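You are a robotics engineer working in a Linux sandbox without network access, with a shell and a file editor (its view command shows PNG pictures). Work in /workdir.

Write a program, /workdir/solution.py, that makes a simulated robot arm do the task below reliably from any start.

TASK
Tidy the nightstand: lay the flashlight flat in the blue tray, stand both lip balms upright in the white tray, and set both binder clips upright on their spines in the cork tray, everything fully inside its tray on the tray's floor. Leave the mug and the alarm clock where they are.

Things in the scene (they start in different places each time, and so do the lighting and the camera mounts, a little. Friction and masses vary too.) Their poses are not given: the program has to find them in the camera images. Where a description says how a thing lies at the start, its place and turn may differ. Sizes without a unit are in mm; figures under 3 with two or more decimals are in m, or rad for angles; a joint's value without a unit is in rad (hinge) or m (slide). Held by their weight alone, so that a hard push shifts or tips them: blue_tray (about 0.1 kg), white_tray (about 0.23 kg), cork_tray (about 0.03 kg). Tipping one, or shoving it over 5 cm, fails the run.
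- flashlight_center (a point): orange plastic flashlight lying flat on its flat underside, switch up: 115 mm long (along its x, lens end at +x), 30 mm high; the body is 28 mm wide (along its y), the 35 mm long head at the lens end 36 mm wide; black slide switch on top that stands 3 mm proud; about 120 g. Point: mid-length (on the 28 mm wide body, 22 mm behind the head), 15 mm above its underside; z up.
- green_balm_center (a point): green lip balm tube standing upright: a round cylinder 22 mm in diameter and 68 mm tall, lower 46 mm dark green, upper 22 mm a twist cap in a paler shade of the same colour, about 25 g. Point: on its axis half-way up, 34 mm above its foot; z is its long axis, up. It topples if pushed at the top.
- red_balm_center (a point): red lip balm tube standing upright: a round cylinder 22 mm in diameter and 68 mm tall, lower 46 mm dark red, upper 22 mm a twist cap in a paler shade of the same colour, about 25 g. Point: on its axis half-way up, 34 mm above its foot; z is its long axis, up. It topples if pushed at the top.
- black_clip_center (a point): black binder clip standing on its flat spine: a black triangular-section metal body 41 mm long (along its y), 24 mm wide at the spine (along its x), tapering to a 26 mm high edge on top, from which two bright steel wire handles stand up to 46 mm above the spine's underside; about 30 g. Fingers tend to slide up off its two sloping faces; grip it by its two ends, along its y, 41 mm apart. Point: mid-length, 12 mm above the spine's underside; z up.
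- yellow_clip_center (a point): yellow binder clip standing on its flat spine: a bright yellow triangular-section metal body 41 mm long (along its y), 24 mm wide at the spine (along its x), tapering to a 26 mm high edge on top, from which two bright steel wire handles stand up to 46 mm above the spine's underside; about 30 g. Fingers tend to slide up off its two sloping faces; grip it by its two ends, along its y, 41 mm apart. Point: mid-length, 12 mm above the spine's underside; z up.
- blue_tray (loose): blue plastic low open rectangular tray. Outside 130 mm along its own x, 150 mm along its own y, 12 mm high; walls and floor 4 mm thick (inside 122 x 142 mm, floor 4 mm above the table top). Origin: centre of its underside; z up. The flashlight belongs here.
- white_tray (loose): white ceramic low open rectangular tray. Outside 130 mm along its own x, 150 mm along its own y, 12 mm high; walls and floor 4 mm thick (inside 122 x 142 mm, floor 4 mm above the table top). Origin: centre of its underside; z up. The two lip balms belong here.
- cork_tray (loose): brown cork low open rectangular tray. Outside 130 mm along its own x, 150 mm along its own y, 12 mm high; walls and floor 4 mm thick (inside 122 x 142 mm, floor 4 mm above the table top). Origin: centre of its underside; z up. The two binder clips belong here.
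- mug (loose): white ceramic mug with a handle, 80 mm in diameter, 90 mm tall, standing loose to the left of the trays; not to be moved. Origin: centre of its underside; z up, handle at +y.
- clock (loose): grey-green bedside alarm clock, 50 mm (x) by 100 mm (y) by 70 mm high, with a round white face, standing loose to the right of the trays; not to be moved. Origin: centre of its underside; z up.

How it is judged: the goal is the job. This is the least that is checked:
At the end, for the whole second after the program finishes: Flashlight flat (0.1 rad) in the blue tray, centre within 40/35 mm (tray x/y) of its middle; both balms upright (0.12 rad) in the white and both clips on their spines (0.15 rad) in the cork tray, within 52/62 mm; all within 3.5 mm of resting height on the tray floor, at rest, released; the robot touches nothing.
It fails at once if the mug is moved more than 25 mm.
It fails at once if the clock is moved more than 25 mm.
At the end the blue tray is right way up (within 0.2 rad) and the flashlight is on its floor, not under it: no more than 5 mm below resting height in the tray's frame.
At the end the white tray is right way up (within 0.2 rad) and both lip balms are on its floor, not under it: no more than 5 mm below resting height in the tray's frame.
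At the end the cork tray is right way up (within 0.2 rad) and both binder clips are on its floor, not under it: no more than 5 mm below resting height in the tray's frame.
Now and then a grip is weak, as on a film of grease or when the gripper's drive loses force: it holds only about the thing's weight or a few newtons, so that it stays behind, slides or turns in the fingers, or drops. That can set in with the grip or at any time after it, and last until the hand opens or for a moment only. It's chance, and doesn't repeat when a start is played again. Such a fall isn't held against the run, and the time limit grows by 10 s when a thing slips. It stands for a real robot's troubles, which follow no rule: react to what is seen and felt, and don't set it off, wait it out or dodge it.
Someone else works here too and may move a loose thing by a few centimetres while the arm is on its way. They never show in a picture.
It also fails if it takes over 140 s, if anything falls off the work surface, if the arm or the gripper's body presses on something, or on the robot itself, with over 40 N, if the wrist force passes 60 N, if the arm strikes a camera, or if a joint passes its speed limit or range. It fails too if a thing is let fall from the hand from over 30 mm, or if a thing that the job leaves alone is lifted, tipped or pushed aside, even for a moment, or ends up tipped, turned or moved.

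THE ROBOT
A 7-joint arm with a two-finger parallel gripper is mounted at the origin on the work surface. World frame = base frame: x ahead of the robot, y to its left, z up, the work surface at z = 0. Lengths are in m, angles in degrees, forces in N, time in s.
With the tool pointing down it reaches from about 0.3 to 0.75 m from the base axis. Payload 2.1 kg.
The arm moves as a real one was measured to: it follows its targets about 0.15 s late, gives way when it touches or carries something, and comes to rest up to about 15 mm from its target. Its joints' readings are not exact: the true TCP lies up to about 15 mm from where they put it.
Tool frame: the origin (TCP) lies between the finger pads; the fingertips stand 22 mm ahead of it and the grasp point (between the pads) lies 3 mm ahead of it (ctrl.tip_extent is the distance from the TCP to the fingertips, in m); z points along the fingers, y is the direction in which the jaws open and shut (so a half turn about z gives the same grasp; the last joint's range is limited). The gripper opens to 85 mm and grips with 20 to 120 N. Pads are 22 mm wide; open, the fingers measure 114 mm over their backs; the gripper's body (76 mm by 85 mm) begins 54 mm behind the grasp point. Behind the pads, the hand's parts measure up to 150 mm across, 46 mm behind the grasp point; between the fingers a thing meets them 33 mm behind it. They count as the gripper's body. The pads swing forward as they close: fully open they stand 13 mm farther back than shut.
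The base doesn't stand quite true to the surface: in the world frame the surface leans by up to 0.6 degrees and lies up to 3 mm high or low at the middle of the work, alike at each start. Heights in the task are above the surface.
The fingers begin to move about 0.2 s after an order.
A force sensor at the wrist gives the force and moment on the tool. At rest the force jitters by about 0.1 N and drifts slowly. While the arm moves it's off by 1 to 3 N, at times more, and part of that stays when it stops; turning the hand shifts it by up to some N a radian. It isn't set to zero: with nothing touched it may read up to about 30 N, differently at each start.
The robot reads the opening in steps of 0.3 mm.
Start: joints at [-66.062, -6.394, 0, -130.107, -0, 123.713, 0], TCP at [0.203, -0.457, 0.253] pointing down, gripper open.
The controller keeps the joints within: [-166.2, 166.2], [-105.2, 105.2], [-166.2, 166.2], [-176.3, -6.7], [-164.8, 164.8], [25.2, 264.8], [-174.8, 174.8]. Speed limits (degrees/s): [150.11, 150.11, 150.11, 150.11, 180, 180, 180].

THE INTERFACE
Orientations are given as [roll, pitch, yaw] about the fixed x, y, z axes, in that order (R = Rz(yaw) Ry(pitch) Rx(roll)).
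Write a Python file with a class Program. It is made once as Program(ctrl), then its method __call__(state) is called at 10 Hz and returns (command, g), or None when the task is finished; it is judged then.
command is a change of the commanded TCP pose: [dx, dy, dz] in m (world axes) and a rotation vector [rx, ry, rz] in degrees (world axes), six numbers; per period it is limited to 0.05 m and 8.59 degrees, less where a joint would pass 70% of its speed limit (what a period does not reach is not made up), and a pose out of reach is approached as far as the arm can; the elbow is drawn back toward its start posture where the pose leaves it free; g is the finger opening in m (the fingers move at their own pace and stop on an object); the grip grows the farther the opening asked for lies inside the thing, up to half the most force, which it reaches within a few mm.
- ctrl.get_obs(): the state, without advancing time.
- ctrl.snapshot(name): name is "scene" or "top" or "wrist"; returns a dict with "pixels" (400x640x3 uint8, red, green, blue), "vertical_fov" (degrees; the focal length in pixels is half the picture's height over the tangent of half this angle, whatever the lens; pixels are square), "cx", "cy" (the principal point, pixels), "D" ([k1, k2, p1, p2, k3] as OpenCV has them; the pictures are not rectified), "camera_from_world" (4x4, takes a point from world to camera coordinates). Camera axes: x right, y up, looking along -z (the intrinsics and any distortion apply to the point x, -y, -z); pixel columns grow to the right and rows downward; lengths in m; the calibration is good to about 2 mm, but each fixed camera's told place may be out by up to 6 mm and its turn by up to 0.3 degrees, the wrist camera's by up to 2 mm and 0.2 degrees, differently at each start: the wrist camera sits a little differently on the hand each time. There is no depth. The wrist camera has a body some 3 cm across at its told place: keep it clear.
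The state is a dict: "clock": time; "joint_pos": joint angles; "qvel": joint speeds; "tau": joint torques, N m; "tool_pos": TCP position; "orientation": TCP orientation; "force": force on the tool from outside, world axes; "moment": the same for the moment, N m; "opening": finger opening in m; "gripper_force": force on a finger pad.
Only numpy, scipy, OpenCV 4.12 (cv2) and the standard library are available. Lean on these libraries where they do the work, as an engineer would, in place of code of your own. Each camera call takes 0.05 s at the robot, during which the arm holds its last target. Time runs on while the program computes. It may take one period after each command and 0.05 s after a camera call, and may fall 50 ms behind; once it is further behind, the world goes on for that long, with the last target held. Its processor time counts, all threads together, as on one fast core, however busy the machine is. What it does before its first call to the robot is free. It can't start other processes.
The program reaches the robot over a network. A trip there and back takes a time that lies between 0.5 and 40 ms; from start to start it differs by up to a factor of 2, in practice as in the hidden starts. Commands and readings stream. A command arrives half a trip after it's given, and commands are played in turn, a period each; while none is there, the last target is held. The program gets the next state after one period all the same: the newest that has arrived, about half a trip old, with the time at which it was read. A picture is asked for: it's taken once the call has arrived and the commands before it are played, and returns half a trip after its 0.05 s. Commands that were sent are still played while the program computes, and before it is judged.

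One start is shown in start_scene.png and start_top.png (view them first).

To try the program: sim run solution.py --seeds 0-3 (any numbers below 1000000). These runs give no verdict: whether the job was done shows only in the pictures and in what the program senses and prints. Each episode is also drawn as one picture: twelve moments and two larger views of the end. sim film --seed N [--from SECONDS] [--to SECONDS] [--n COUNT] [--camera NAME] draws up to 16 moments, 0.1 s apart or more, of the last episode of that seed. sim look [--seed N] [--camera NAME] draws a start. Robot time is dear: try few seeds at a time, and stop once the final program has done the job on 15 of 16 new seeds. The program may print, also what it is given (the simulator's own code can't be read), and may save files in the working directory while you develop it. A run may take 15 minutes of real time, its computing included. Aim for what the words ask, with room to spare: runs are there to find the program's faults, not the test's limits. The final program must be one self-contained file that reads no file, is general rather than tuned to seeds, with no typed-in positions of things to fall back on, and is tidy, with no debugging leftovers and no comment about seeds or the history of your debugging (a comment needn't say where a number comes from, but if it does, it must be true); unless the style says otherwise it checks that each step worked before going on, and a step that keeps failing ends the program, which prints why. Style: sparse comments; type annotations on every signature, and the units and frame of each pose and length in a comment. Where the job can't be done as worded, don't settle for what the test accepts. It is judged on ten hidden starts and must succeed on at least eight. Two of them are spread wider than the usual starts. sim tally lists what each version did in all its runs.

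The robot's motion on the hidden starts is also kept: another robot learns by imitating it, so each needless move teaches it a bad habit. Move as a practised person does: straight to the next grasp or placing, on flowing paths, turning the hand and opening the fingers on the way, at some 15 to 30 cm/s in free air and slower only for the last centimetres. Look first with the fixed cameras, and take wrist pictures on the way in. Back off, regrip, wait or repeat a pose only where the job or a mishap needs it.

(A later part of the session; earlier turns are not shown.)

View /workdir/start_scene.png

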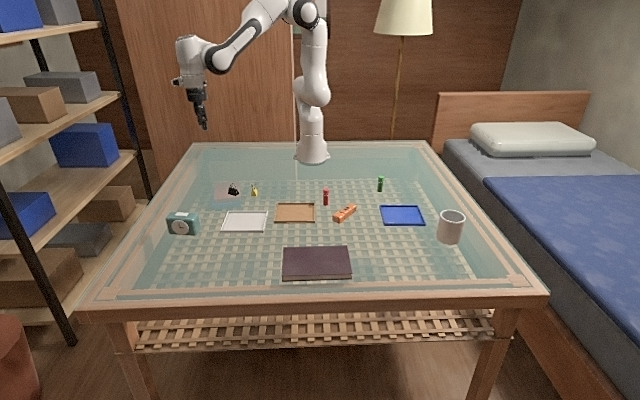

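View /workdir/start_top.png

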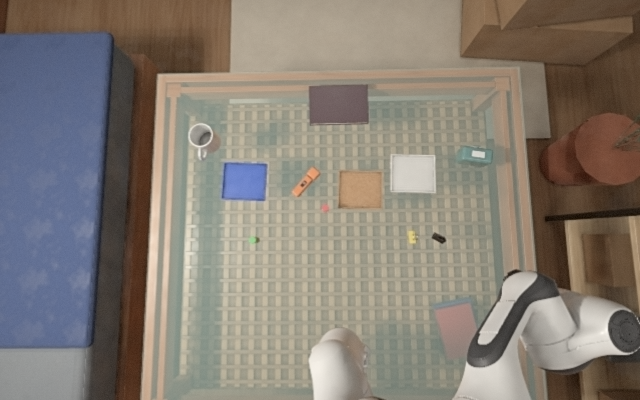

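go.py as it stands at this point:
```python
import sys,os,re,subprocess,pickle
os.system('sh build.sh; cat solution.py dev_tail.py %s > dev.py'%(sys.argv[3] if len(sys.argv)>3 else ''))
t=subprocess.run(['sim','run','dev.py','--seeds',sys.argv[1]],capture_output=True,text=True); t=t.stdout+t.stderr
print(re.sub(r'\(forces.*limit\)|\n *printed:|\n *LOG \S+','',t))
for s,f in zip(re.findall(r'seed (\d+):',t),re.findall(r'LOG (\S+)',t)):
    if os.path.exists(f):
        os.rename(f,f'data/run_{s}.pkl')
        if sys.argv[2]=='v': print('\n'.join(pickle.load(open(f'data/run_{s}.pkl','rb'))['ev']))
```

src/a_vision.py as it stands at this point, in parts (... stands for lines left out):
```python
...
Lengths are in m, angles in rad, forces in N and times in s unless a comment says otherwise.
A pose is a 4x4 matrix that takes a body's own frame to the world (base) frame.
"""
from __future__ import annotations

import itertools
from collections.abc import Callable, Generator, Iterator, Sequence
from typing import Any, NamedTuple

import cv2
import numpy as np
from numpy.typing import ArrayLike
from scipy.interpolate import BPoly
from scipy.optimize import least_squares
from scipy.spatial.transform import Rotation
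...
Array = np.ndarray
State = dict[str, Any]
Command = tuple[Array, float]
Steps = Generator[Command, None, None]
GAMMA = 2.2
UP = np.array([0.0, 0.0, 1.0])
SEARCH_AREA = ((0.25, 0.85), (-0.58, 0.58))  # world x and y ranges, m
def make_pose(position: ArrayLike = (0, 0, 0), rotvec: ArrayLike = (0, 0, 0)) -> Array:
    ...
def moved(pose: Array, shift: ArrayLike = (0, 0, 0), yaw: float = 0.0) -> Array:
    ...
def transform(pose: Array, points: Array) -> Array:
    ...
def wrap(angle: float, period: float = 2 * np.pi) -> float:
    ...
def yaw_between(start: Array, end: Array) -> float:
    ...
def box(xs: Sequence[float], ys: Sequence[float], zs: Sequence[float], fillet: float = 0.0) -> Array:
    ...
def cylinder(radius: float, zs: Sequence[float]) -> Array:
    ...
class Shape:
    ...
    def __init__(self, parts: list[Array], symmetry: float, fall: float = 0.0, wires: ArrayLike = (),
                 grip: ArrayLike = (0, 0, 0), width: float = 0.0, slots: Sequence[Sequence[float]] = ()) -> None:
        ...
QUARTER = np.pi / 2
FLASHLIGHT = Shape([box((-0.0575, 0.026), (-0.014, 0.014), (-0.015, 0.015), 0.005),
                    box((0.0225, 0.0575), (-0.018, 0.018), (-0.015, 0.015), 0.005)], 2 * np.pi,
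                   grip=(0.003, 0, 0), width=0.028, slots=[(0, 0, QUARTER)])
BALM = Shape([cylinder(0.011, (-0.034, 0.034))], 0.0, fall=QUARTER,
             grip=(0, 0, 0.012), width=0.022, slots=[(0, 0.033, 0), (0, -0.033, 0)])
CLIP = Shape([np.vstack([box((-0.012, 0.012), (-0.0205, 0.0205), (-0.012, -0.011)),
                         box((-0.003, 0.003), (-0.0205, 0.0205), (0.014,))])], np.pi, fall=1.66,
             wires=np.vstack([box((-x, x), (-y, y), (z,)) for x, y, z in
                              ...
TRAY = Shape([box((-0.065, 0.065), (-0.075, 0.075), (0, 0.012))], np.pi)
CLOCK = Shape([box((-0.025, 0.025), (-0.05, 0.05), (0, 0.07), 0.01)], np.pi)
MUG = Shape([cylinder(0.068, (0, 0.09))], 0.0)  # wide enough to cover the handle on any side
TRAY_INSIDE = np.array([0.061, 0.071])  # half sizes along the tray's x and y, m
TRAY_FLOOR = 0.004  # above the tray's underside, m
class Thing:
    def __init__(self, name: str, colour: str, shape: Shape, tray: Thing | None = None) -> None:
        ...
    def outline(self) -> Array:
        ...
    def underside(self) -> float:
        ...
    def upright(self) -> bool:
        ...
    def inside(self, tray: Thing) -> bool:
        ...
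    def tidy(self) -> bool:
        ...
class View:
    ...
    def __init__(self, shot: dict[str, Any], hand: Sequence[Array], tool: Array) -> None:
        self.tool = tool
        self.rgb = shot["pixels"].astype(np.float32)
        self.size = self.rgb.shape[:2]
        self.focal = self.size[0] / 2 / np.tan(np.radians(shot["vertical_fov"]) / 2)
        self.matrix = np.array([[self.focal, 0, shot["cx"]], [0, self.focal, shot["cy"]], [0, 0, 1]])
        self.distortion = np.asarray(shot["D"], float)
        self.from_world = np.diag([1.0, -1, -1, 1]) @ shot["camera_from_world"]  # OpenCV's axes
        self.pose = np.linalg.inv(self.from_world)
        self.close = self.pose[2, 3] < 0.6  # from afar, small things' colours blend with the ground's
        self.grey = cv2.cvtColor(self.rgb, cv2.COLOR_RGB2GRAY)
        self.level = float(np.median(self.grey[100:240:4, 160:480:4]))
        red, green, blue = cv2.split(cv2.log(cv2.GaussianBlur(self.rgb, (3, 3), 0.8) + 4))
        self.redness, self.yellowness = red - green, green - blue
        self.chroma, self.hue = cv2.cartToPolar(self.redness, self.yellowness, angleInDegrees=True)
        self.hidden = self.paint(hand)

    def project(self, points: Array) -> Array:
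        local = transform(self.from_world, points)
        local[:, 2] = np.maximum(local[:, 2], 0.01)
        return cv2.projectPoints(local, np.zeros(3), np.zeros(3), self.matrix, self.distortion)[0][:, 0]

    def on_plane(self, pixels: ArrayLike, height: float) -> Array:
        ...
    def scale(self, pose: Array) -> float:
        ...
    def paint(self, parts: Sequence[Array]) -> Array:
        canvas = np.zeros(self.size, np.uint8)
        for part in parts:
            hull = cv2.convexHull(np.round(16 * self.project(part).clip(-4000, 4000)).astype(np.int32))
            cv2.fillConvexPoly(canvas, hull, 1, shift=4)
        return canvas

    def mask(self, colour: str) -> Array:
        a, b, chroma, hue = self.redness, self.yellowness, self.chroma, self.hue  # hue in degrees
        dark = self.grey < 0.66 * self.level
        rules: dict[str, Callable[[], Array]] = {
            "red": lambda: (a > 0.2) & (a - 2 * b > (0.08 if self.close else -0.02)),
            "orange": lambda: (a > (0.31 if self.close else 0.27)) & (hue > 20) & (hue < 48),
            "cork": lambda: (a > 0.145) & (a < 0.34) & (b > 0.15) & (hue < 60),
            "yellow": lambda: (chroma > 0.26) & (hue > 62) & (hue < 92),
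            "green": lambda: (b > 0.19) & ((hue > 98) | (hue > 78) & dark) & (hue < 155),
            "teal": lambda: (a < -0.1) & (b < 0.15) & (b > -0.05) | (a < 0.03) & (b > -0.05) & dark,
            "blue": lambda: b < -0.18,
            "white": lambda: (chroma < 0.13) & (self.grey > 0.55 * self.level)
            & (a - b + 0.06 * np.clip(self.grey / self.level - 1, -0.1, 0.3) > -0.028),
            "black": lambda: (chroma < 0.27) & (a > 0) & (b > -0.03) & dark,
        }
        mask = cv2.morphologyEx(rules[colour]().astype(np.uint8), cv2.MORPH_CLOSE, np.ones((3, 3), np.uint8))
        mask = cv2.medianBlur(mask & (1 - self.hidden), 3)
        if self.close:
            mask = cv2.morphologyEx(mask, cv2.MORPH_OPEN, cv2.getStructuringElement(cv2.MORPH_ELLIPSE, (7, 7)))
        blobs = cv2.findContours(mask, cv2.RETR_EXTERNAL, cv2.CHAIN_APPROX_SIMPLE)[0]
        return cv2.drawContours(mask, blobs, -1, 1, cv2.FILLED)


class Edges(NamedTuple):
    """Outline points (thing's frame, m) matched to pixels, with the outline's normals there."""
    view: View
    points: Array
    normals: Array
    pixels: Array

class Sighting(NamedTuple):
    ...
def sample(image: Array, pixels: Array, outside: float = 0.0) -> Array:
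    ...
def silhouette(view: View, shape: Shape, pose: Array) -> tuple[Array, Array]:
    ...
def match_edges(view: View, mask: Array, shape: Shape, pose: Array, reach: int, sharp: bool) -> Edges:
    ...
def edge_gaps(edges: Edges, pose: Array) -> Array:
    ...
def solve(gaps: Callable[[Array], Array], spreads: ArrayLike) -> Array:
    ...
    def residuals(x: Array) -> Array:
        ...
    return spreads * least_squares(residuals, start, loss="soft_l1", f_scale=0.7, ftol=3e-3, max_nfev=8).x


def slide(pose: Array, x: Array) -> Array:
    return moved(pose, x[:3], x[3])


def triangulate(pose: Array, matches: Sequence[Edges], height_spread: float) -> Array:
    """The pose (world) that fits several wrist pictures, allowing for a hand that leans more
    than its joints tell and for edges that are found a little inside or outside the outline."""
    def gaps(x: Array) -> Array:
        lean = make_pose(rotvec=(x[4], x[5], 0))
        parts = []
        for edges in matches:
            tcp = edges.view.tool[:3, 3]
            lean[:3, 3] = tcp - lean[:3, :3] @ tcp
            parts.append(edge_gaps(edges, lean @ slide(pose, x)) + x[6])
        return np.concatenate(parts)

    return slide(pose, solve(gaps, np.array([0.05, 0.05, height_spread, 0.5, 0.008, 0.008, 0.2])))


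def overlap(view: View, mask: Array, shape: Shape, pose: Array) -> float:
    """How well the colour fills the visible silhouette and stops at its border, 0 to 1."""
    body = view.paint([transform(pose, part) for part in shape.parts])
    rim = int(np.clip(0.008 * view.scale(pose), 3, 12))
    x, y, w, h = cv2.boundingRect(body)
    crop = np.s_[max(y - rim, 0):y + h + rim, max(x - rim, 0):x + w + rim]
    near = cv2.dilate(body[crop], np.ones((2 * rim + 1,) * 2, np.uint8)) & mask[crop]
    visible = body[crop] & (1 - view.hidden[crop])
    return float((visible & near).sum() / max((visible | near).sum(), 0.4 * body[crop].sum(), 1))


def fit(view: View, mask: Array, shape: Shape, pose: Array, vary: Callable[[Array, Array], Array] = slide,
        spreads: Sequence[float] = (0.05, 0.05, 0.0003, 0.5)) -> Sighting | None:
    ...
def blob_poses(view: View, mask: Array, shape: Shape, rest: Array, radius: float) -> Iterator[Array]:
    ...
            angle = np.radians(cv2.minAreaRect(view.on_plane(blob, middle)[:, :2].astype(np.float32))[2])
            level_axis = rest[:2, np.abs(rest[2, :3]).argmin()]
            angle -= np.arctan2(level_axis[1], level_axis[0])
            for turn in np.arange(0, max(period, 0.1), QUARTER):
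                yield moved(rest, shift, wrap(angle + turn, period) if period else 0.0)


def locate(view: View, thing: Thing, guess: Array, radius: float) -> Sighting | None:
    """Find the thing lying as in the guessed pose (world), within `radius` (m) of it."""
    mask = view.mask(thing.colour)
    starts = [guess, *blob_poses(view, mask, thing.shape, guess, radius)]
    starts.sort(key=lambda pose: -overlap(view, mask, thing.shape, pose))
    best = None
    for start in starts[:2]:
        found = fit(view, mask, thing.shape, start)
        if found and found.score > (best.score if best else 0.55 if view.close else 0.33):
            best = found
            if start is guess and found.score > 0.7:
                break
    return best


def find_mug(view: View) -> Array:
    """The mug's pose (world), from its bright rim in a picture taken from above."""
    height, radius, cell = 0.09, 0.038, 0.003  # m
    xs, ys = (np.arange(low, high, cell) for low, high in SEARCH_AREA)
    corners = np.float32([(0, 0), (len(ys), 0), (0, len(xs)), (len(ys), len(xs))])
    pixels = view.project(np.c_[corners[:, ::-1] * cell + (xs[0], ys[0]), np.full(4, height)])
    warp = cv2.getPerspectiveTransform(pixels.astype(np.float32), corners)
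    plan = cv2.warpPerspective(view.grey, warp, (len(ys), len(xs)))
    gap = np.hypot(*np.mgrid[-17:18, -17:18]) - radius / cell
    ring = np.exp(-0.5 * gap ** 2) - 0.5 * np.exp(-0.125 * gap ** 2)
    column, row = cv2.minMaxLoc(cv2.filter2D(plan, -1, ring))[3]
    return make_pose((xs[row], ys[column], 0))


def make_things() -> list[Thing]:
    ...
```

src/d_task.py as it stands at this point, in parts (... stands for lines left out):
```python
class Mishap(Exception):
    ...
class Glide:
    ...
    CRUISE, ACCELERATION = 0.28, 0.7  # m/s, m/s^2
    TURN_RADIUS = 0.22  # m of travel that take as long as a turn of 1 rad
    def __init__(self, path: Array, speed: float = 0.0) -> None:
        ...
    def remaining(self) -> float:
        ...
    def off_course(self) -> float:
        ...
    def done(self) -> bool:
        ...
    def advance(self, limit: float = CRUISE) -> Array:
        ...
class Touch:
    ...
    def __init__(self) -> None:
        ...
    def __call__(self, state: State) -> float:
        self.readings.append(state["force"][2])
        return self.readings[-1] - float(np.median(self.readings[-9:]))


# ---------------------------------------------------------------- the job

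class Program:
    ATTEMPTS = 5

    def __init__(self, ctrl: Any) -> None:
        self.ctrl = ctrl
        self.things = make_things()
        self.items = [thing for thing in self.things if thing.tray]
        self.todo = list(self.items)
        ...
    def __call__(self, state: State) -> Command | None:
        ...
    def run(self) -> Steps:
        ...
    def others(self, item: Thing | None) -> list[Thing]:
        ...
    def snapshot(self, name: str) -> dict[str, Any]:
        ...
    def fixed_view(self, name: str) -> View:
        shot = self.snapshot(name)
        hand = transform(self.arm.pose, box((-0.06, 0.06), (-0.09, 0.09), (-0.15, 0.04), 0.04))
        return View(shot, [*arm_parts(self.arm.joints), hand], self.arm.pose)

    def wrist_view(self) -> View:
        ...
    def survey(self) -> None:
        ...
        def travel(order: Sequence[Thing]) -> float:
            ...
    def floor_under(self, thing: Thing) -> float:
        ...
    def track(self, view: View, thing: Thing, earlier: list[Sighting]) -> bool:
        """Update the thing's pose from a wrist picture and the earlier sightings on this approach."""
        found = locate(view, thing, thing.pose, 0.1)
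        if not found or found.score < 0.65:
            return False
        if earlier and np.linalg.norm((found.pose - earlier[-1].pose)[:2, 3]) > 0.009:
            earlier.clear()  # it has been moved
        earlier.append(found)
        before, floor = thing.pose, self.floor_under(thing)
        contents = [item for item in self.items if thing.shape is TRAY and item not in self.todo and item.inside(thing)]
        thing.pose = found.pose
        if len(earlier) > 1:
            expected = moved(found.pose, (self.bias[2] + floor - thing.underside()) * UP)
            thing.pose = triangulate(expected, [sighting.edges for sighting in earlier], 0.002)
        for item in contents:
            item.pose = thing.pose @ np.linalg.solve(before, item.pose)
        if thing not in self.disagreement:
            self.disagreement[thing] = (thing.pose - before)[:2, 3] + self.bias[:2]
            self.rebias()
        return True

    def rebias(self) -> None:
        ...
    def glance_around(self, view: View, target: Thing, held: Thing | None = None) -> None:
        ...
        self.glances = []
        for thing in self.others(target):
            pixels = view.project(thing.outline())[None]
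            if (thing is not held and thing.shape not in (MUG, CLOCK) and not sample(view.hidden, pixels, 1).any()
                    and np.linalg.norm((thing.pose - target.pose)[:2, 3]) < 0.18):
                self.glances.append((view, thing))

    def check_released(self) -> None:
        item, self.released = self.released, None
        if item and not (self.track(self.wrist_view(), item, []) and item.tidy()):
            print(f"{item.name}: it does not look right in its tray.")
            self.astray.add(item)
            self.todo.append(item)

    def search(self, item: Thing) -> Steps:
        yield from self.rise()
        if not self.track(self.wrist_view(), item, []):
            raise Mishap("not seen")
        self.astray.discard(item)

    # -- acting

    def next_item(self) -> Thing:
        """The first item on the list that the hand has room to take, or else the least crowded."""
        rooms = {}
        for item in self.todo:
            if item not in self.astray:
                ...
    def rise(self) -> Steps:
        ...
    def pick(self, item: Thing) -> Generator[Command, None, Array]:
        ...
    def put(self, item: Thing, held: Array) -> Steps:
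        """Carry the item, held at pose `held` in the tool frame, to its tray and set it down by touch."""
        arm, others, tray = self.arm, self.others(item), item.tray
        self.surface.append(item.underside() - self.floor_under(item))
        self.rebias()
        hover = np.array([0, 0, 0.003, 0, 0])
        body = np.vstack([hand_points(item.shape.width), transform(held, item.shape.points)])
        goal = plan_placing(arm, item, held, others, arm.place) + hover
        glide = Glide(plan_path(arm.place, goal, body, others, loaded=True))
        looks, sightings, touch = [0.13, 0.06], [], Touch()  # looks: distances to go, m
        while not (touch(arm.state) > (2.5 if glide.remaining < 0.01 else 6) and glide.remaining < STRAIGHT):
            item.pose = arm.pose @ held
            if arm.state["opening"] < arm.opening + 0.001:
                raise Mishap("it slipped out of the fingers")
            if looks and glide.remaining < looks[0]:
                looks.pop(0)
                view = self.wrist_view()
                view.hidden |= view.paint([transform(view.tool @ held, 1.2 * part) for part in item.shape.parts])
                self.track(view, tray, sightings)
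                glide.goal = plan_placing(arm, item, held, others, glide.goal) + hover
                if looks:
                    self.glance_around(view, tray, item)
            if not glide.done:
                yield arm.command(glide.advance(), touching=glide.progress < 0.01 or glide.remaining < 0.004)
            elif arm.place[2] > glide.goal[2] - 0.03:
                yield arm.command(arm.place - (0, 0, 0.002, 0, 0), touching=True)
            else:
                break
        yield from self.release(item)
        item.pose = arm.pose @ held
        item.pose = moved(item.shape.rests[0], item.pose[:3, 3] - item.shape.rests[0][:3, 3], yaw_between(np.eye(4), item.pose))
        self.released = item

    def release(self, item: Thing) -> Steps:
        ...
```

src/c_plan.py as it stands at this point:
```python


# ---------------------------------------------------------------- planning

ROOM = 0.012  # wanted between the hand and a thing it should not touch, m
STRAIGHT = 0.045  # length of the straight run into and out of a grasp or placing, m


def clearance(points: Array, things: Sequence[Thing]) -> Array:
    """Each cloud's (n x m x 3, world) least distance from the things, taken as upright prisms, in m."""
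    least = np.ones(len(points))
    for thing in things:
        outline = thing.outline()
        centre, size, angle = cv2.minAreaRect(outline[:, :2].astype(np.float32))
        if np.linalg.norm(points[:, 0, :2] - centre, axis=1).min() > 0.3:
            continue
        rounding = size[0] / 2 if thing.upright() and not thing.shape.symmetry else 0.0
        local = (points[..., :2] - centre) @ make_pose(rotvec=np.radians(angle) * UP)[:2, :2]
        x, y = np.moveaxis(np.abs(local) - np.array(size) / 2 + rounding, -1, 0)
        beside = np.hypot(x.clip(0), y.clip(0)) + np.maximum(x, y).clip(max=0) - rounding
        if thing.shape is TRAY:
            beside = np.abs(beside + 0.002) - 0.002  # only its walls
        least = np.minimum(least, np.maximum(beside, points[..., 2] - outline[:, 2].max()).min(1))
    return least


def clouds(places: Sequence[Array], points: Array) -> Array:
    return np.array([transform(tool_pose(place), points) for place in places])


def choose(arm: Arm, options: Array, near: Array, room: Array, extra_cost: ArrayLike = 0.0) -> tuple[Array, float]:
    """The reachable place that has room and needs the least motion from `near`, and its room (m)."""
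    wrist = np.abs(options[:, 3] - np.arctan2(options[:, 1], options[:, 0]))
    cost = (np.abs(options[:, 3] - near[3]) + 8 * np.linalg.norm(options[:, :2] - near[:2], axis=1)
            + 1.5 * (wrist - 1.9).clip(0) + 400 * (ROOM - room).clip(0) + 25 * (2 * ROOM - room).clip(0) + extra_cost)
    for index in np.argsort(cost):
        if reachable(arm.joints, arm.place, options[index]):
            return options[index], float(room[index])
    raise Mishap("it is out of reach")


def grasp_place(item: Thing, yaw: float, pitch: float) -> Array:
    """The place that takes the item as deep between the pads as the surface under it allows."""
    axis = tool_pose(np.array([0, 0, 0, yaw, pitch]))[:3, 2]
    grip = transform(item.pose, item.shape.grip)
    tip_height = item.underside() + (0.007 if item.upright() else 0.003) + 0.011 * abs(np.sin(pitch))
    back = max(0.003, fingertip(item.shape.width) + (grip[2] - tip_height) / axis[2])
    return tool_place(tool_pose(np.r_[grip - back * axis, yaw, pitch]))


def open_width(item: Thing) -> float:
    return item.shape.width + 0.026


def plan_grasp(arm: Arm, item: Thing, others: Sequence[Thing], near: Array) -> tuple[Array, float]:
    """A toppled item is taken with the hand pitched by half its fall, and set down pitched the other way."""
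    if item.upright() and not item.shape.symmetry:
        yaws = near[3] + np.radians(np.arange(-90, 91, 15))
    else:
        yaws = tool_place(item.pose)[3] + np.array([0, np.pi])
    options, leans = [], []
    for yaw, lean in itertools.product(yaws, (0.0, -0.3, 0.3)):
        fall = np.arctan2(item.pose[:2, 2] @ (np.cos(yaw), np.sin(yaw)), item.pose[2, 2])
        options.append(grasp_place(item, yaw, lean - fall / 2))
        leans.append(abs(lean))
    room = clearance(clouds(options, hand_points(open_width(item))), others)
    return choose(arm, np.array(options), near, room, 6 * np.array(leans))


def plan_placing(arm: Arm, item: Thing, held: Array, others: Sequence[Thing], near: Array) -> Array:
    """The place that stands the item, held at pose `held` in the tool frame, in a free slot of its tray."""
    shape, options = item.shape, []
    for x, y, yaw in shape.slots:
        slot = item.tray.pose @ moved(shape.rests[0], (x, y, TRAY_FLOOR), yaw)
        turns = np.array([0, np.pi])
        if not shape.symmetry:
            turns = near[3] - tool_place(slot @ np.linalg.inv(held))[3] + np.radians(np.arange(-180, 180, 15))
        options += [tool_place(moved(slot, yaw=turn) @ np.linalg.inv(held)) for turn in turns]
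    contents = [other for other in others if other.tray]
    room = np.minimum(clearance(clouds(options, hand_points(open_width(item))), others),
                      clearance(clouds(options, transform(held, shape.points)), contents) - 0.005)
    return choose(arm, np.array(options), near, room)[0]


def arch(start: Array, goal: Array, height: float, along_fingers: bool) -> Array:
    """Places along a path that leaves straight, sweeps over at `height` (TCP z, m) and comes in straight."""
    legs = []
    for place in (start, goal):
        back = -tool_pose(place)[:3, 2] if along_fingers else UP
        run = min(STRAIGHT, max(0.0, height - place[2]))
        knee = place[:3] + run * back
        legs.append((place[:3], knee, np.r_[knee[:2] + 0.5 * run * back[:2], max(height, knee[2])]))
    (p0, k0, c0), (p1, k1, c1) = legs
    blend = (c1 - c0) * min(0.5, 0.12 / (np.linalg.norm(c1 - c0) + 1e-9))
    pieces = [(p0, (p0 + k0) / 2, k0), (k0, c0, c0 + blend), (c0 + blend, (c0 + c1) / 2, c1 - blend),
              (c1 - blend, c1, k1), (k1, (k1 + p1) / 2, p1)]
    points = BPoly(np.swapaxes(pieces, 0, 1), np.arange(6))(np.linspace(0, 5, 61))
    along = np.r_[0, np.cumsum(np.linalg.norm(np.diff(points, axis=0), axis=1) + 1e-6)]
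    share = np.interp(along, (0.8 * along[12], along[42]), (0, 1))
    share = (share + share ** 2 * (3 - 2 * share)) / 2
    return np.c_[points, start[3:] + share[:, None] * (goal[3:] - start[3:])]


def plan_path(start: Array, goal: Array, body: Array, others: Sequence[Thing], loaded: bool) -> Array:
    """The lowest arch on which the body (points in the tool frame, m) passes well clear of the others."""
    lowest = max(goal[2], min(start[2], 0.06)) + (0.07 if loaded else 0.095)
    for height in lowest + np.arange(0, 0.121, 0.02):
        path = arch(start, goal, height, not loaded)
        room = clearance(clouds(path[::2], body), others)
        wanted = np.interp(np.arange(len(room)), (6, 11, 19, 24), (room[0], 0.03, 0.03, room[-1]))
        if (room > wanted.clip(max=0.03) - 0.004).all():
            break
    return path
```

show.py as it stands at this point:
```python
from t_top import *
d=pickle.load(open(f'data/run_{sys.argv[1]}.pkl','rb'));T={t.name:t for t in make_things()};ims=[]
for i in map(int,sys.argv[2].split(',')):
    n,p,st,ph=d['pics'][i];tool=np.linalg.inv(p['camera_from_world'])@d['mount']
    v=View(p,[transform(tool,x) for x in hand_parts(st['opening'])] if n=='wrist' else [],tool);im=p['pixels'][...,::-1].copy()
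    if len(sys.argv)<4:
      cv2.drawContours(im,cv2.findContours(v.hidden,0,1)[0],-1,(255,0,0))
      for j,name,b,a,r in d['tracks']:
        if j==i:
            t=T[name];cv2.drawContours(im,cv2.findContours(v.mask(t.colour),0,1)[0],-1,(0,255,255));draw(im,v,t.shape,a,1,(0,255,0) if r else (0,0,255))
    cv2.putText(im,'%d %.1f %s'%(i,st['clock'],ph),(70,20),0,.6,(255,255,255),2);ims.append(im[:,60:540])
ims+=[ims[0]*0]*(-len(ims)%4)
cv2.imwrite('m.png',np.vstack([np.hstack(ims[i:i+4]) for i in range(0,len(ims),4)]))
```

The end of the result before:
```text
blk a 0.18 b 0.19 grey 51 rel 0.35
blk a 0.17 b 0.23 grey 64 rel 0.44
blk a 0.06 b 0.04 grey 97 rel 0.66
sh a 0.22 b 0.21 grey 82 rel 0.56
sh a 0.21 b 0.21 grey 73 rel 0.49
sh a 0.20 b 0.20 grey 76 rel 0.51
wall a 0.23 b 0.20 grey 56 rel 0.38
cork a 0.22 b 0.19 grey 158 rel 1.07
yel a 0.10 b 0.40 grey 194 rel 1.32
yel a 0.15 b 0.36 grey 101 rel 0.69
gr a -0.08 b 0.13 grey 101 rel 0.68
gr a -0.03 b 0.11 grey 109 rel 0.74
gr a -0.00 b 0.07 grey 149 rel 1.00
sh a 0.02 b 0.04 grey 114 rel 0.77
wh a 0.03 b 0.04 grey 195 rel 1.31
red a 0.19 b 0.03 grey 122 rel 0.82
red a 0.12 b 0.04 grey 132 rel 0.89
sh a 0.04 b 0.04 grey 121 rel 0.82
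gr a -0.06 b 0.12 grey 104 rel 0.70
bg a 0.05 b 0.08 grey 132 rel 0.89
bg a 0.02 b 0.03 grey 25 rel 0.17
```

```bash
cd /workdir; python3 - <<'E'
s=open('src/a_vision.py').read()
i=s.index('    def mask(self');j=s.index('class Edges')
s=s[:i]+'''    def coloured(self, colour: str) -> Iterator[Array]:
        """The pixels of a colour: as it usually looks, then as it looks when it mirrors a tray."""
        a, b, chroma, hue = self.redness, self.yellowness, self.chroma, self.hue  # hue in degrees
        dark = self.light < 0.66
        if colour == "red":
            yield (a > 0.2) & (a - 2 * b > (0.08 if self.close else -0.02))
            yield (a > 0.1) & (a - 2 * b > -0.03)
        elif colour == "green":
            yield (b > 0.19) & ((hue > 98) | (hue > 78) & dark) & (hue < 155)
            yield (b - a > 0.07) & (a < 0.005) & (b > 0.06)
        elif colour == "black":
            yield (chroma < 0.27) & (a > 0) & (b > -0.03) & dark
            for limit in (0.46, 0.37, 0.56):
                yield (chroma < 0.38) & (self.light < limit)
        elif colour == "yellow":
            yield (chroma > 0.26) & (hue > 62) & (hue < 92)
            yield (chroma > 0.22) & (hue > 55) & (hue < 95)
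        elif colour == "orange":
            yield (a > (0.31 if self.close else 0.27)) & (hue > 20) & (hue < 48)
            yield (a > 0.2) & ((hue < 48) | (hue > 340))
        elif colour == "white":
            whiteness = a - b + 0.06 * np.clip(self.light - 1, -0.1, 0.3)
            for limit in (-0.028, -0.014, -0.042):
                yield (chroma < 0.13) & (self.light > 0.55) & (whiteness > limit)
        elif colour == "cork":
            yield (a > 0.145) & (a < 0.34) & (b > 0.14) & (hue < 60)
        elif colour == "teal":
            for limit in (-0.1, -0.07):
                yield ((a < limit) & (b < 0.15) | (a < 0.03) & dark) & (b > -0.05)
        else:
            yield b < -0.18

    def masks(self, colour: str) -> Iterator[Array]:
        for pixels in self.coloured(colour):
            mask = cv2.morphologyEx(pixels.astype(np.uint8), cv2.MORPH_CLOSE, np.ones((3, 3), np.uint8))
            mask = cv2.medianBlur(mask & (1 - self.hidden), 3)
            if self.close:
                mask = cv2.morphologyEx(mask, cv2.MORPH_OPEN, cv2.getStructuringElement(cv2.MORPH_ELLIPSE, (7, 7)))
            for outline in cv2.findContours(mask, cv2.RETR_LIST, cv2.CHAIN_APPROX_SIMPLE)[0]:
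                if cv2.contourArea(outline) < (3000 if self.close else 150):  # small holes, square pixels
                    cv2.fillPoly(mask, [outline], 1)
            yield mask


'''+s[j:]
s=s.replace('''        self.grey = cv2.cvtColor(self.rgb, cv2.COLOR_RGB2GRAY)
        self.level = float(np.median(self.grey[100:240:4, 160:480:4]))
''','''        grey = cv2.cvtColor(self.rgb, cv2.COLOR_RGB2GRAY)
        self.light = grey / np.median(grey[100:240:4, 160:480:4])
''').replace('view.grey','view.light')
s=s.replace('0.4 * body[crop].sum()','(0.15 if shape is TRAY else 0.4) * body.sum()')
i=s.index('def triangulate');j=s.index('def overlap')
s=s[:i]+'''def triangulate(pose: Array, matches: Sequence[Edges]) -> Array:
    """The pose (world) that fits several wrist pictures, the last one best.

    The hand may lean and drift more than its joints tell, and edges may be found a little off the outline.
    """
    def gaps(x: Array) -> Array:
        lean = make_pose(rotvec=(x[4], x[5], 0))
        parts = []
        for edges, drift in zip(matches, np.r_[x[7:], 0, 0].reshape(-1, 2)):
            tcp = edges.view.tool[:3, 3]
            lean[:3, 3] = tcp - lean[:3, :3] @ tcp + (*drift, 0)
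            parts.append(edge_gaps(edges, lean @ slide(pose, x)) + x[6])
        return np.concatenate(parts)

    spreads = np.r_[0.05, 0.05, 0.002, 0.5, 0.008, 0.008, 0.2, np.full(2 * len(matches) - 2, 0.0006)]
    return slide(pose, solve(gaps, spreads))


'''+s[j:]
i=s.index('def locate');j=s.index('def find_mug')
s=s[:i]+'''def markings(view: View, shape: Shape, pose: Array) -> float:
    """How clearly the details that tell which way up an item lies show where the pose puts them, up to 1."""
    def read(image: Array, points: ArrayLike) -> Array:
        return sample(image, view.project(transform(pose, np.reshape(points, (-1, 3))))[None])[0]

    def contrast(pale: Array, dark: Array) -> float:
        ratio = (np.median(read(view.light, pale)) + 0.01) / (np.median(read(view.light, dark)) + 0.01)
        return float(np.clip(5 * np.log(ratio), -1, 1))

    if shape is CLIP:
        loops = shape.wires[[[0, 4, 8, 9, 5, 1], [2, 6, 10, 11, 7, 3]]]
        return float(np.mean(read(view.thin_lines, np.linspace(loops[:, :-1], loops[:, 1:], 5))))
    if shape is FLASHLIGHT:
        return contrast(box((-0.035, -0.025), (-0.003, 0.003), (0.015,)), box((-0.008, -0.004), (0,), (0.017,)))
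    if pose[2, 2] > 0.95:
        return 0.8
    return contrast(box((-0.011,), (-0.003, 0.003), (0.018, 0.028)), box((-0.011,), (-0.003, 0.003), (-0.026, -0.014)))


def locate(view: View, thing: Thing, guess: Array, radius: float, wary: bool = False) -> Sighting | None:
    """Find the thing lying as in the guessed pose (world), within `radius` (m) of it.

    When wary, more starts are tried and the item's markings count toward the score.
    """
    shape, best = thing.shape, None
    for mask in view.masks(thing.colour):
        starts = [(overlap(view, mask, shape, pose), pose)
                  for pose in (guess, *blob_poses(view, mask, shape, guess, radius))]
        for score, start in sorted(starts, key=lambda pair: -pair[0])[:4 if wary else 2]:
            found = fit(view, mask, shape, start) if score > 0.1 else None
            if not found or found.score < (0.62 if view.close else 0.33):
                continue
            if wary:
                found = found._replace(score=found.score + 0.3 * (markings(view, shape, found.pose) - 0.8))
            if not best or found.score > best.score:
                best = found
            if best.score > 0.85 and not wary:
                break
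        if best and best.score > (0.76 if view.close else 0.45):
            break
    return best


'''+s[j:]
s=s.replace('''    def project(self''','''    @cached_property
    def thin_lines(self) -> Array:
        """1 at and near lines as thin as a clip's wire, 0 away from them."""
        light = np.log(cv2.GaussianBlur(self.light, (3, 3), 0.7) + 0.2)
        disc = cv2.getStructuringElement(cv2.MORPH_ELLIPSE, (7, 7))
        depth = cv2.morphologyEx(light, cv2.MORPH_CLOSE, disc) - cv2.morphologyEx(light, cv2.MORPH_OPEN, disc)
        return np.clip((cv2.dilate(depth, np.ones((5, 5), np.uint8)) - 0.12) / 0.15, 0, 1)

    def project(self''').replace('from typing','from functools import cached_property\nfrom typing')
s=s.replace('''def triangulate''','''def slip(tool: Array, pose: Array, x: Array) -> Array:
    """A held pose (world) after sliding along the pads (tool x and z, m) and turning between them."""
    pads = tool @ make_pose(0.01 * UP)
    return pads @ make_pose((x[0], 0, x[1]), (0, x[2], 0)) @ np.linalg.solve(pads, pose)


def triangulate''',1).replace('import cached_property','import cached_property, partial')
open('src/a_vision.py','w').write(s)

s=open('src/d_task.py').read()
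s=s.replace('''        found = locate(view, thing, thing.pose, 0.1)
        if not found or found.score < 0.65:''','''        found = locate(view, thing, thing.pose, 0.1, wary=not thing.upright())
        if not found:''').replace('for sighting in earlier], 0.002)','for sighting in earlier])')
i=s.index('    def check_released');j=s.index('    # -- acting')
s=s[:i]+'''    def identify(self, view: View, item: Thing, radius: float) -> bool:
        """Update the item's pose, whichever way it now lies, if it shows within `radius` (m)."""
        spot = np.r_[item.pose[:2, 3], self.bias[2] + self.floor_under(item)]
        guesses = [moved(rest, spot, yaw_between(rest, item.pose)) for rest in item.shape.rests]
        sightings = []
        for guess in guesses:
            if found := locate(view, item, guess, radius, wary=view.close):
                sightings.append(found)
        if sightings:
            item.pose = max(sightings, key=lambda sighting: sighting.score).pose
            item.pose = moved(item.pose, np.r_[(0, 0) if view.close else self.bias[:2],
                                               self.bias[2] + self.floor_under(item) - item.underside()])
        return bool(sightings)

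    def check_released(self) -> None:
        item, self.released = self.released, None
        if not item:
            return
        view, expected = self.wrist_view(), item.pose
        in_place = (self.track(view, item, []) and np.linalg.norm((item.pose - expected)[:2, 3]) < 0.008
                    and markings(view, item.shape, item.pose) > 0.4)
        if not ((in_place or self.identify(view, item, 0.1)) and item.tidy()):
            print(f"{item.name}: it does not look right in its tray.")
            self.astray.add(item)
            self.todo.append(item)

    def search(self, item: Thing) -> Steps:
        """Find an item that is not where it should be, and see from above how it has come to rest."""
        arm = self.arm
        arm.opening = open_width(item)
        yield from self.rise()
        for _ in range(6):
            before = item.pose
            if self.identify(self.wrist_view(), item, 0.25):
                if np.linalg.norm(item.pose[:2, 3] - arm.place[:2]) < 0.06:
                    if np.linalg.norm((item.pose - before)[:3, 3]) < 0.004:
                        self.astray.discard(item)
                        return
                    yield arm.command()
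                    continue
            elif not any(self.identify(self.fixed_view(name), item, 0.5) for name in ("top", "scene")):
                bearing = np.arctan2(arm.place[1], arm.place[0])
                bearing -= np.copysign(0.7, bearing)
                yield from self.travel(np.array([0.35 * np.cos(bearing), 0.35 * np.sin(bearing), 0.25, bearing, 0]))
                continue  # the arm is now out of the cameras' way
            yield from self.travel(tool_place(tool_pose(np.r_[item.pose[:2, 3], LOOKOUT, arm.place[3], 0])))
        raise Mishap("it cannot be found")

'''+s[j:]
i=s.index('    def rise');j=s.index('    def pick')
s=s[:i]+'''    def follow(self, path: Array) -> Steps:
        glide = Glide(path)
        while not glide.done:
            yield self.arm.command(glide.advance())

    def travel(self, goal: Array) -> Steps:
        bearing = np.arctan2(goal[1], goal[0])
        goal[3] = np.clip(goal[3], bearing - 2, bearing + 2)
        goal[:2] *= min(1, 0.75 / np.linalg.norm(goal[:2]))
        yield from self.follow(np.array([self.arm.place, goal]))

    def rise(self) -> Steps:
        start = self.arm.place
        if start[2] < LOOKOUT - 0.005:
            back = -tool_pose(start)[:2, 2] * 1.5 * STRAIGHT
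            knee = np.r_[start[:2] + back, min(LOOKOUT, start[2] + 1.5 * STRAIGHT * np.cos(start[4])), start[3:]]
            yield from self.follow(np.array([start, knee, np.r_[knee[:2], LOOKOUT, start[3:]]]))
        self.check_released()

'''+s[j:]
s=s.replace('class Program:\n','LOOKOUT = 0.14  # TCP height from which the wrist camera looks around, clear of everything, m\n\n\nclass Program:\n')
s=s.replace('0.28, 0.7','0.27, 0.6')
s=s.replace('''        hand = transform(self.arm.pose, box((-0.06, 0.06), (-0.09, 0.09), (-0.15, 0.04), 0.04))
        return View(shot, [*arm_parts(self.arm.joints), hand], self.arm.pose)''','''        hand = transform(self.arm.pose, box((-0.06, 0.06), (-0.09, 0.09), (-0.15, 0.04), 0.04))
        return View(shot, [*arm_parts(self.arm.joints), hand], self.arm.pose)''')
i=s.index('        looks, sightings, touch = [0.13');j=s.index('            if not glide.done:\n')
s=s[:i]+'''        looks, sightings, touch = [0.11, 0.05], [], Touch()  # looks: distances to go, m
        while not (touch(arm.state) > (2.5 if glide.remaining < 0.01 else 6) and glide.remaining < STRAIGHT):
            item.pose = arm.pose @ held
            if arm.state["opening"] < arm.opening + 0.001:
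                raise Mishap("it slipped out of the fingers")
            if looks and glide.remaining < looks[0]:
                looks.pop(0)
                view = self.wrist_view()
                held = self.check_hold(view, item, held)
                view.hidden |= view.paint([transform(view.tool @ held, 1.2 * part) for part in item.shape.parts])
                self.track(view, tray, sightings)
                glide.goal = plan_placing(arm, item, held, others, glide.goal) + hover
                if looks:
                    self.glance_around(view, tray, item)
'''+s[j:]
s=s.replace('''    def identify(''','''    def check_hold(self, view: View, item: Thing, held: Array) -> Array:
        """The item's pose in the tool frame, corrected if it has clearly slid or turned in the fingers."""
        found = fit(view, next(view.masks(item.colour)), item.shape, view.tool @ held, partial(slip, view.tool), (0.002, 0.01, 0.1))
        if found:
            self.say('  hold', found.score, len(found.edges.points), twist(held, np.linalg.solve(view.tool, found.pose)) * (1e3, 1e3, 1e3, 57, 57, 57))
        return held

    def identify(''')
open('src/d_task.py','w').write(s)
s=open('src/c_plan.py').read()
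s=s.replace('(0.07 if loaded else 0.095)','(0.08 if loaded else 0.095)')
open('src/c_plan.py','w').write(s)
E
sed -i 's/v.mask(t.colour)/next(v.masks(t.colour))/' show.py
sed -i 's/^            t=T\[name\];/&[cv2.circle(im,tuple(map(int,q)),1,(255,0,255)) for q in (v.project(transform(a,t.shape.wires)) if len(t.shape.wires) else [])];/' show.py
cat >> dev_tail.py <<'E'
    def fixed_view(s,n):
        v=super().fixed_view(n); v.idx=len(s.pics)-1; return v
    def identify(s,v,t,rad):
        b=t.pose; r=super().identify(v,t,rad); s.say('  identify',v.idx,t.name,r,'up',t.upright(),(t.pose-b)[:3,3]*1e3,'mark %.2f'%markings(v,t.shape,t.pose)); s.tracks.append((v.idx,t.name,b,t.pose,r)); return r
    def check_hold(s,v,t,h):
        r=super().check_hold(v,t,h); s.tracks.append((v.idx,t.name,v.tool@h,v.tool@r,'hold')); return r
E
cat > topple.py <<'E'
_B2=Program
class Program(_B2):
    "test rig: lays every balm and clip on its side once, where it stood"
    did=()
    def put(s,i,h):
        if i in s.did or i.shape is FLASHLIGHT: yield from super().put(i,h); return
        s.did+=(i,); a=s.arm; p=a.place.copy(); q=p+[0,0,.04,0,0]
        for sg in ([.75,-.75] if len(s.did)%2 else [-.75,.75]):
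            r=q+[0,0,0,0,sg]
            if reachable(a.joints,p,r): break
        e=r.copy(); e[2]-=transform(tool_pose(r)@h,i.shape.points)[:,2].min()-i.underside()-.008
        yield from s.follow(np.array([p,q,r,e])); a.opening=open_width(i)
        for _ in range(8): yield a.command()
        raise Mishap('TEST toppled')
E
python3 go.py 0 v topple.py
```

```text
seed 0: ran (74.91 s, 4.72 s of it while the program computed)
  peaks : {'wrist_N': 8.89, 'joint_speed': 0.72}
    black clip: TEST toppled (attempt 1 of 5).
    yellow clip: TEST toppled (attempt 1 of 5).
    green balm: TEST toppled (attempt 1 of 5).
    green balm: the fingers did not close on it squarely (attempt 2 of 5).
    green balm: it is out of reach (attempt 3 of 5).
    green balm: it moved away from between the fingers (attempt 4 of 5).
    green balm: it is out of reach (attempt 5 of 5).
    Stopping: the green balm could not be put away.
seed 0 drawn, picture: /workdir/pics/film_21_0.png
1 run

0.2 pick black clip
1.6   track 2 black clip 0.91 n1 [ -7.2 -11.1   0. ] dyaw -1.4 under 0.0 tcpz 157
2.0   track 3 black clip 0.87 n2 [2.2 1.9 1.9] dyaw 0.1 under 1.9 tcpz 106
2.5   track 4 black clip 0.90 n3 [1.3 2.  1.1] dyaw 0.1 under 3.0 tcpz 57
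3.5   held [-0.9  2.1 15.8] open 39.3 F 61 yaw,pitch [-113.2    0. ] room [113.7]
7.5   identify 5 black clip True up True [ -8.5 -30.7  -3. ] mark 0.86
9.2   identify 6 black clip True up True [-2.9  8.   0. ] mark 0.81
9.6   identify 7 black clip True up True [-0.2  0.2  0. ] mark 0.76
9.6 pick black clip
10.2   track 8 black clip 0.93 n1 [-0.3 -0.3  0. ] dyaw 0.3 under 0.0 tcpz 144
10.6   track 9 black clip 0.86 n2 [1.4 1.3 2.1] dyaw -0.3 under 2.2 tcpz 120
11.1   track 10 black clip 0.88 n3 [1.9 2.7 1.4] dyaw -0.2 under 3.6 tcpz 63
12.2   held [-0.6  2.4 16.1] open 39.3 F 60 yaw,pitch [-112.9    0. ] room [130.2]
12.2 put black clip
14.4   track 11 cork tray 0.98 n1 [6.6 1.4 0. ] dyaw 1.2 under 3.6 tcpz 137
14.9   hold 0.49447158652609924 16 [ 0.1 -0.  -0.7 -0.   2.4  0. ]
14.9   track 12 cork tray 0.98 n2 [ 2.3 -2.2 -3.8] dyaw 0.1 under -0.2 tcpz 101
16.4   placed [  0.8 -32.9  16.8] under 4.5 yaw,pitch [-85.8  -0.1] room [13.2]
16.4 pick flashlight
17.0   track 13 black clip 0.69 n1 [ 4.9 -1.7  0.1] dyaw -2.4 under 4.6 tcpz 70
18.3   track 14 flashlight 0.94 n1 [ 7.  -1.6  0. ] dyaw 0.7 under 3.6 tcpz 124
18.4   track 14 green balm 0.93 n1 [0.8 3.1 0. ] dyaw 4.6 under 3.6 tcpz 124
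18.7   track 15 flashlight 0.86 n2 [ 0.1  3.7 -2.6] dyaw -0.0 under 1.0 tcpz 110
19.3   track 16 flashlight 0.91 n3 [-0.4  3.7  0.1] dyaw 0.1 under 1.1 tcpz 63
20.4   held [-4.8 -0.3 13.7] open 27.1 F 60 yaw,pitch [7.7 0. ] room [25.6]
20.4 put flashlight
22.0   hold 0.7693640616877491 35 [ 0.1  0.   1.6  0.  -0.6 -0. ]
22.0   track 17 blue tray False [0. 0. 0.] dyaw 0.0 under 2.4 tcpz 116
22.1   track 17 yellow clip 0.84 n1 [ 3.2 -1.4  0. ] dyaw 1.7 under 2.4 tcpz 116
22.4   hold 0.7561615102254851 34 [ 0.2  0.   3.  -0.  -0.7 -0. ]
22.4   track 18 blue tray 0.97 n1 [2.2 6.1 0. ] dyaw 1.4 under 2.4 tcpz 100
24.1   placed [-1.3 -2.2 17.3] under 4.7 yaw,pitch [89.6  0.1] room [19.6]
24.1 pick yellow clip
24.7   track 19 flashlight 0.96 n1 [-0.  -0.8 -0.1] dyaw -0.0 under 4.6 tcpz 71
25.4   track 20 yellow clip 0.89 n1 [ 1.7  3.5 -0.1] dyaw 2.0 under 2.3 tcpz 124
25.5   track 20 flashlight 0.81 n1 [ 1.1  1.9 -0.6] dyaw 0.5 under 4.0 tcpz 124
25.8   track 21 yellow clip 0.85 n2 [-3.5  2.7 -3.7] dyaw -0.0 under -1.4 tcpz 110
26.3   track 22 yellow clip 0.92 n3 [-1.9  2.2  1.9] dyaw 0.0 under 0.5 tcpz 60
27.4   held [ 1.1 -2.2 16.2] open 39.3 F 61 yaw,pitch [140.7   0. ] room [57.7]
31.5   identify 23 yellow clip True up True [ 24.  -12.4   1.8] mark 0.87
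33.2   identify 24 yellow clip True up True [-3.2 -5.7  0. ] mark 0.67
33.5   identify 25 yellow clip True up True [ 0.1 -0.   0. ] mark 0.69
33.5 pick yellow clip
34.1   track 26 yellow clip 0.81 n1 [ 0.1 -0.3 -0.3] dyaw 0.4 under 2.0 tcpz 145
34.5   track 27 yellow clip 0.82 n2 [-1.2  0.8 -1.1] dyaw 0.5 under 0.9 tcpz 117
35.0   track 28 yellow clip 0.91 n3 [-2.   1.7  0.3] dyaw -0.2 under 1.2 tcpz 59
36.2   held [ 0.2 -3.6 15.6] open 39.3 F 60 yaw,pitch [139.9   0. ] room [50.8]
36.2 put yellow clip
37.8   hold 0.9634560167058209 27 [ 1.3  0.   2.1  0.   0.6 -0. ]
37.8   track 29 cork tray 0.91 n1 [2.3 3.9 0.5] dyaw 0.2 under 1.7 tcpz 114
38.0   track 29 black clip 0.78 n1 [-0.8  0.1  0.8] dyaw 6.4 under 6.5 tcpz 114
38.2   hold 0.9640531388382392 27 [ 0.4  0.  -0.1  0.   1.9 -0. ]
38.2   track 30 cork tray 0.98 n2 [-4.1  0.1  1.4] dyaw -0.4 under 3.1 tcpz 97
39.8   placed [ 1.3 33.5 15.6] under 6.8 yaw,pitch [94.2  0.2] room [12.]
39.8 pick green balm
40.4   track 31 yellow clip 0.93 n1 [4.7 0.4 0.4] dyaw 0.8 under 7.2 tcpz 73
41.2   track 32 green balm 0.86 n1 [-6.2  1.7 -0.1] dyaw -27.3 under 1.1 tcpz 143
41.6   track 33 green balm 0.83 n2 [0.8 1.7 2. ] dyaw -0.3 under 3.1 tcpz 129
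42.1   track 34 green balm 0.88 n3 [-1.5  0.3  4.6] dyaw 14.4 under 7.7 tcpz 90
43.2   held [ 0.1 -1.5 15.3] open 20.3 F 59 yaw,pitch [94.2  0. ] room [60.6]
47.1   identify 35 green balm True up False [ -2.1   3.8 -29.5] mark 0.13
47.5   identify 36 green balm True up True [ -0.1 -22.7  23. ] mark 0.80
48.0   identify 37 green balm True up True [-0.3 -0.3  0. ] mark 0.80
48.0 pick green balm
48.7   track 38 green balm 0.82 n1 [ 1.  -8.1 -0.6] dyaw -10.4 under 0.6 tcpz 161
49.5   track 39 green balm 0.70 n1 [4.6 9.9 0.1] dyaw 0.9 under 0.7 tcpz 126
50.1   track 40 green balm 0.66 n2 [-1.4 -0.3  1.6] dyaw -2.4 under 2.3 tcpz 82
53.0   identify 41 green balm True up False [  2.4  24.  -24.1] mark 1.00
53.3   identify 42 green balm True up False [-0.  -0.1  0. ] mark 1.00
53.3 pick green balm
54.9   track 43 green balm 0.71 n1 [-7.1 -2.4  0.2] dyaw 0.3 under 1.4 tcpz 154
55.4   track 44 green balm 0.89 n2 [-0.3  3.6 -0.4] dyaw -0.2 under 1.0 tcpz 103
56.0   track 45 green balm 0.90 n3 [ 1.3  3.3 -1.2] dyaw -179.8 under -0.1 tcpz 49
57.7   held [-10.2  -2.2  12.9] open 19.7 F 59 yaw,pitch [91.7 45. ] room [35.6]
57.7 put green balm
59.2   identify 46 green balm True up False [-3.8 -9.6  0. ] mark 0.30
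59.6   identify 47 green balm True up False [ 0.1 -0.3  0. ] mark 0.20
59.6 pick green balm
61.2   track 48 green balm 0.76 n1 [-0.9 -1.3  0. ] dyaw -0.8 under 1.2 tcpz 168
61.7   track 49 green balm 0.86 n2 [ 0.3  4.4 -1.4] dyaw 179.9 under -0.1 tcpz 105
63.6   track 50 green balm 0.72 n1 [11.4 -0.2  0. ] dyaw -179.9 under -0.1 tcpz 47
65.2   identify 51 green balm True up False [3.8 2.4 1.3] mark 1.00
67.0   identify 52 green balm True up False [-6.3  1.4 -0. ] mark 0.96
67.3   identify 53 green balm True up False [ 0.  -0.1  0. ] mark 0.87
67.3 pick green balm
68.9   track 54 green balm 0.75 n1 [-7.6 -4.1  0.4] dyaw 1.6 under 1.6 tcpz 158
69.5   track 55 green balm 0.75 n2 [-0.9  2.   1.5] dyaw -0.9 under 3.1 tcpz 104
70.2   track 56 green balm 0.99 n3 [ 2.5  9.7 -3.4] dyaw 179.7 under -0.3 tcpz 46
71.9   held [-10.2  -2.5  12.7] open 19.7 F 59 yaw,pitch [87.1 45. ] room [36.7]
71.9 put green balm
```

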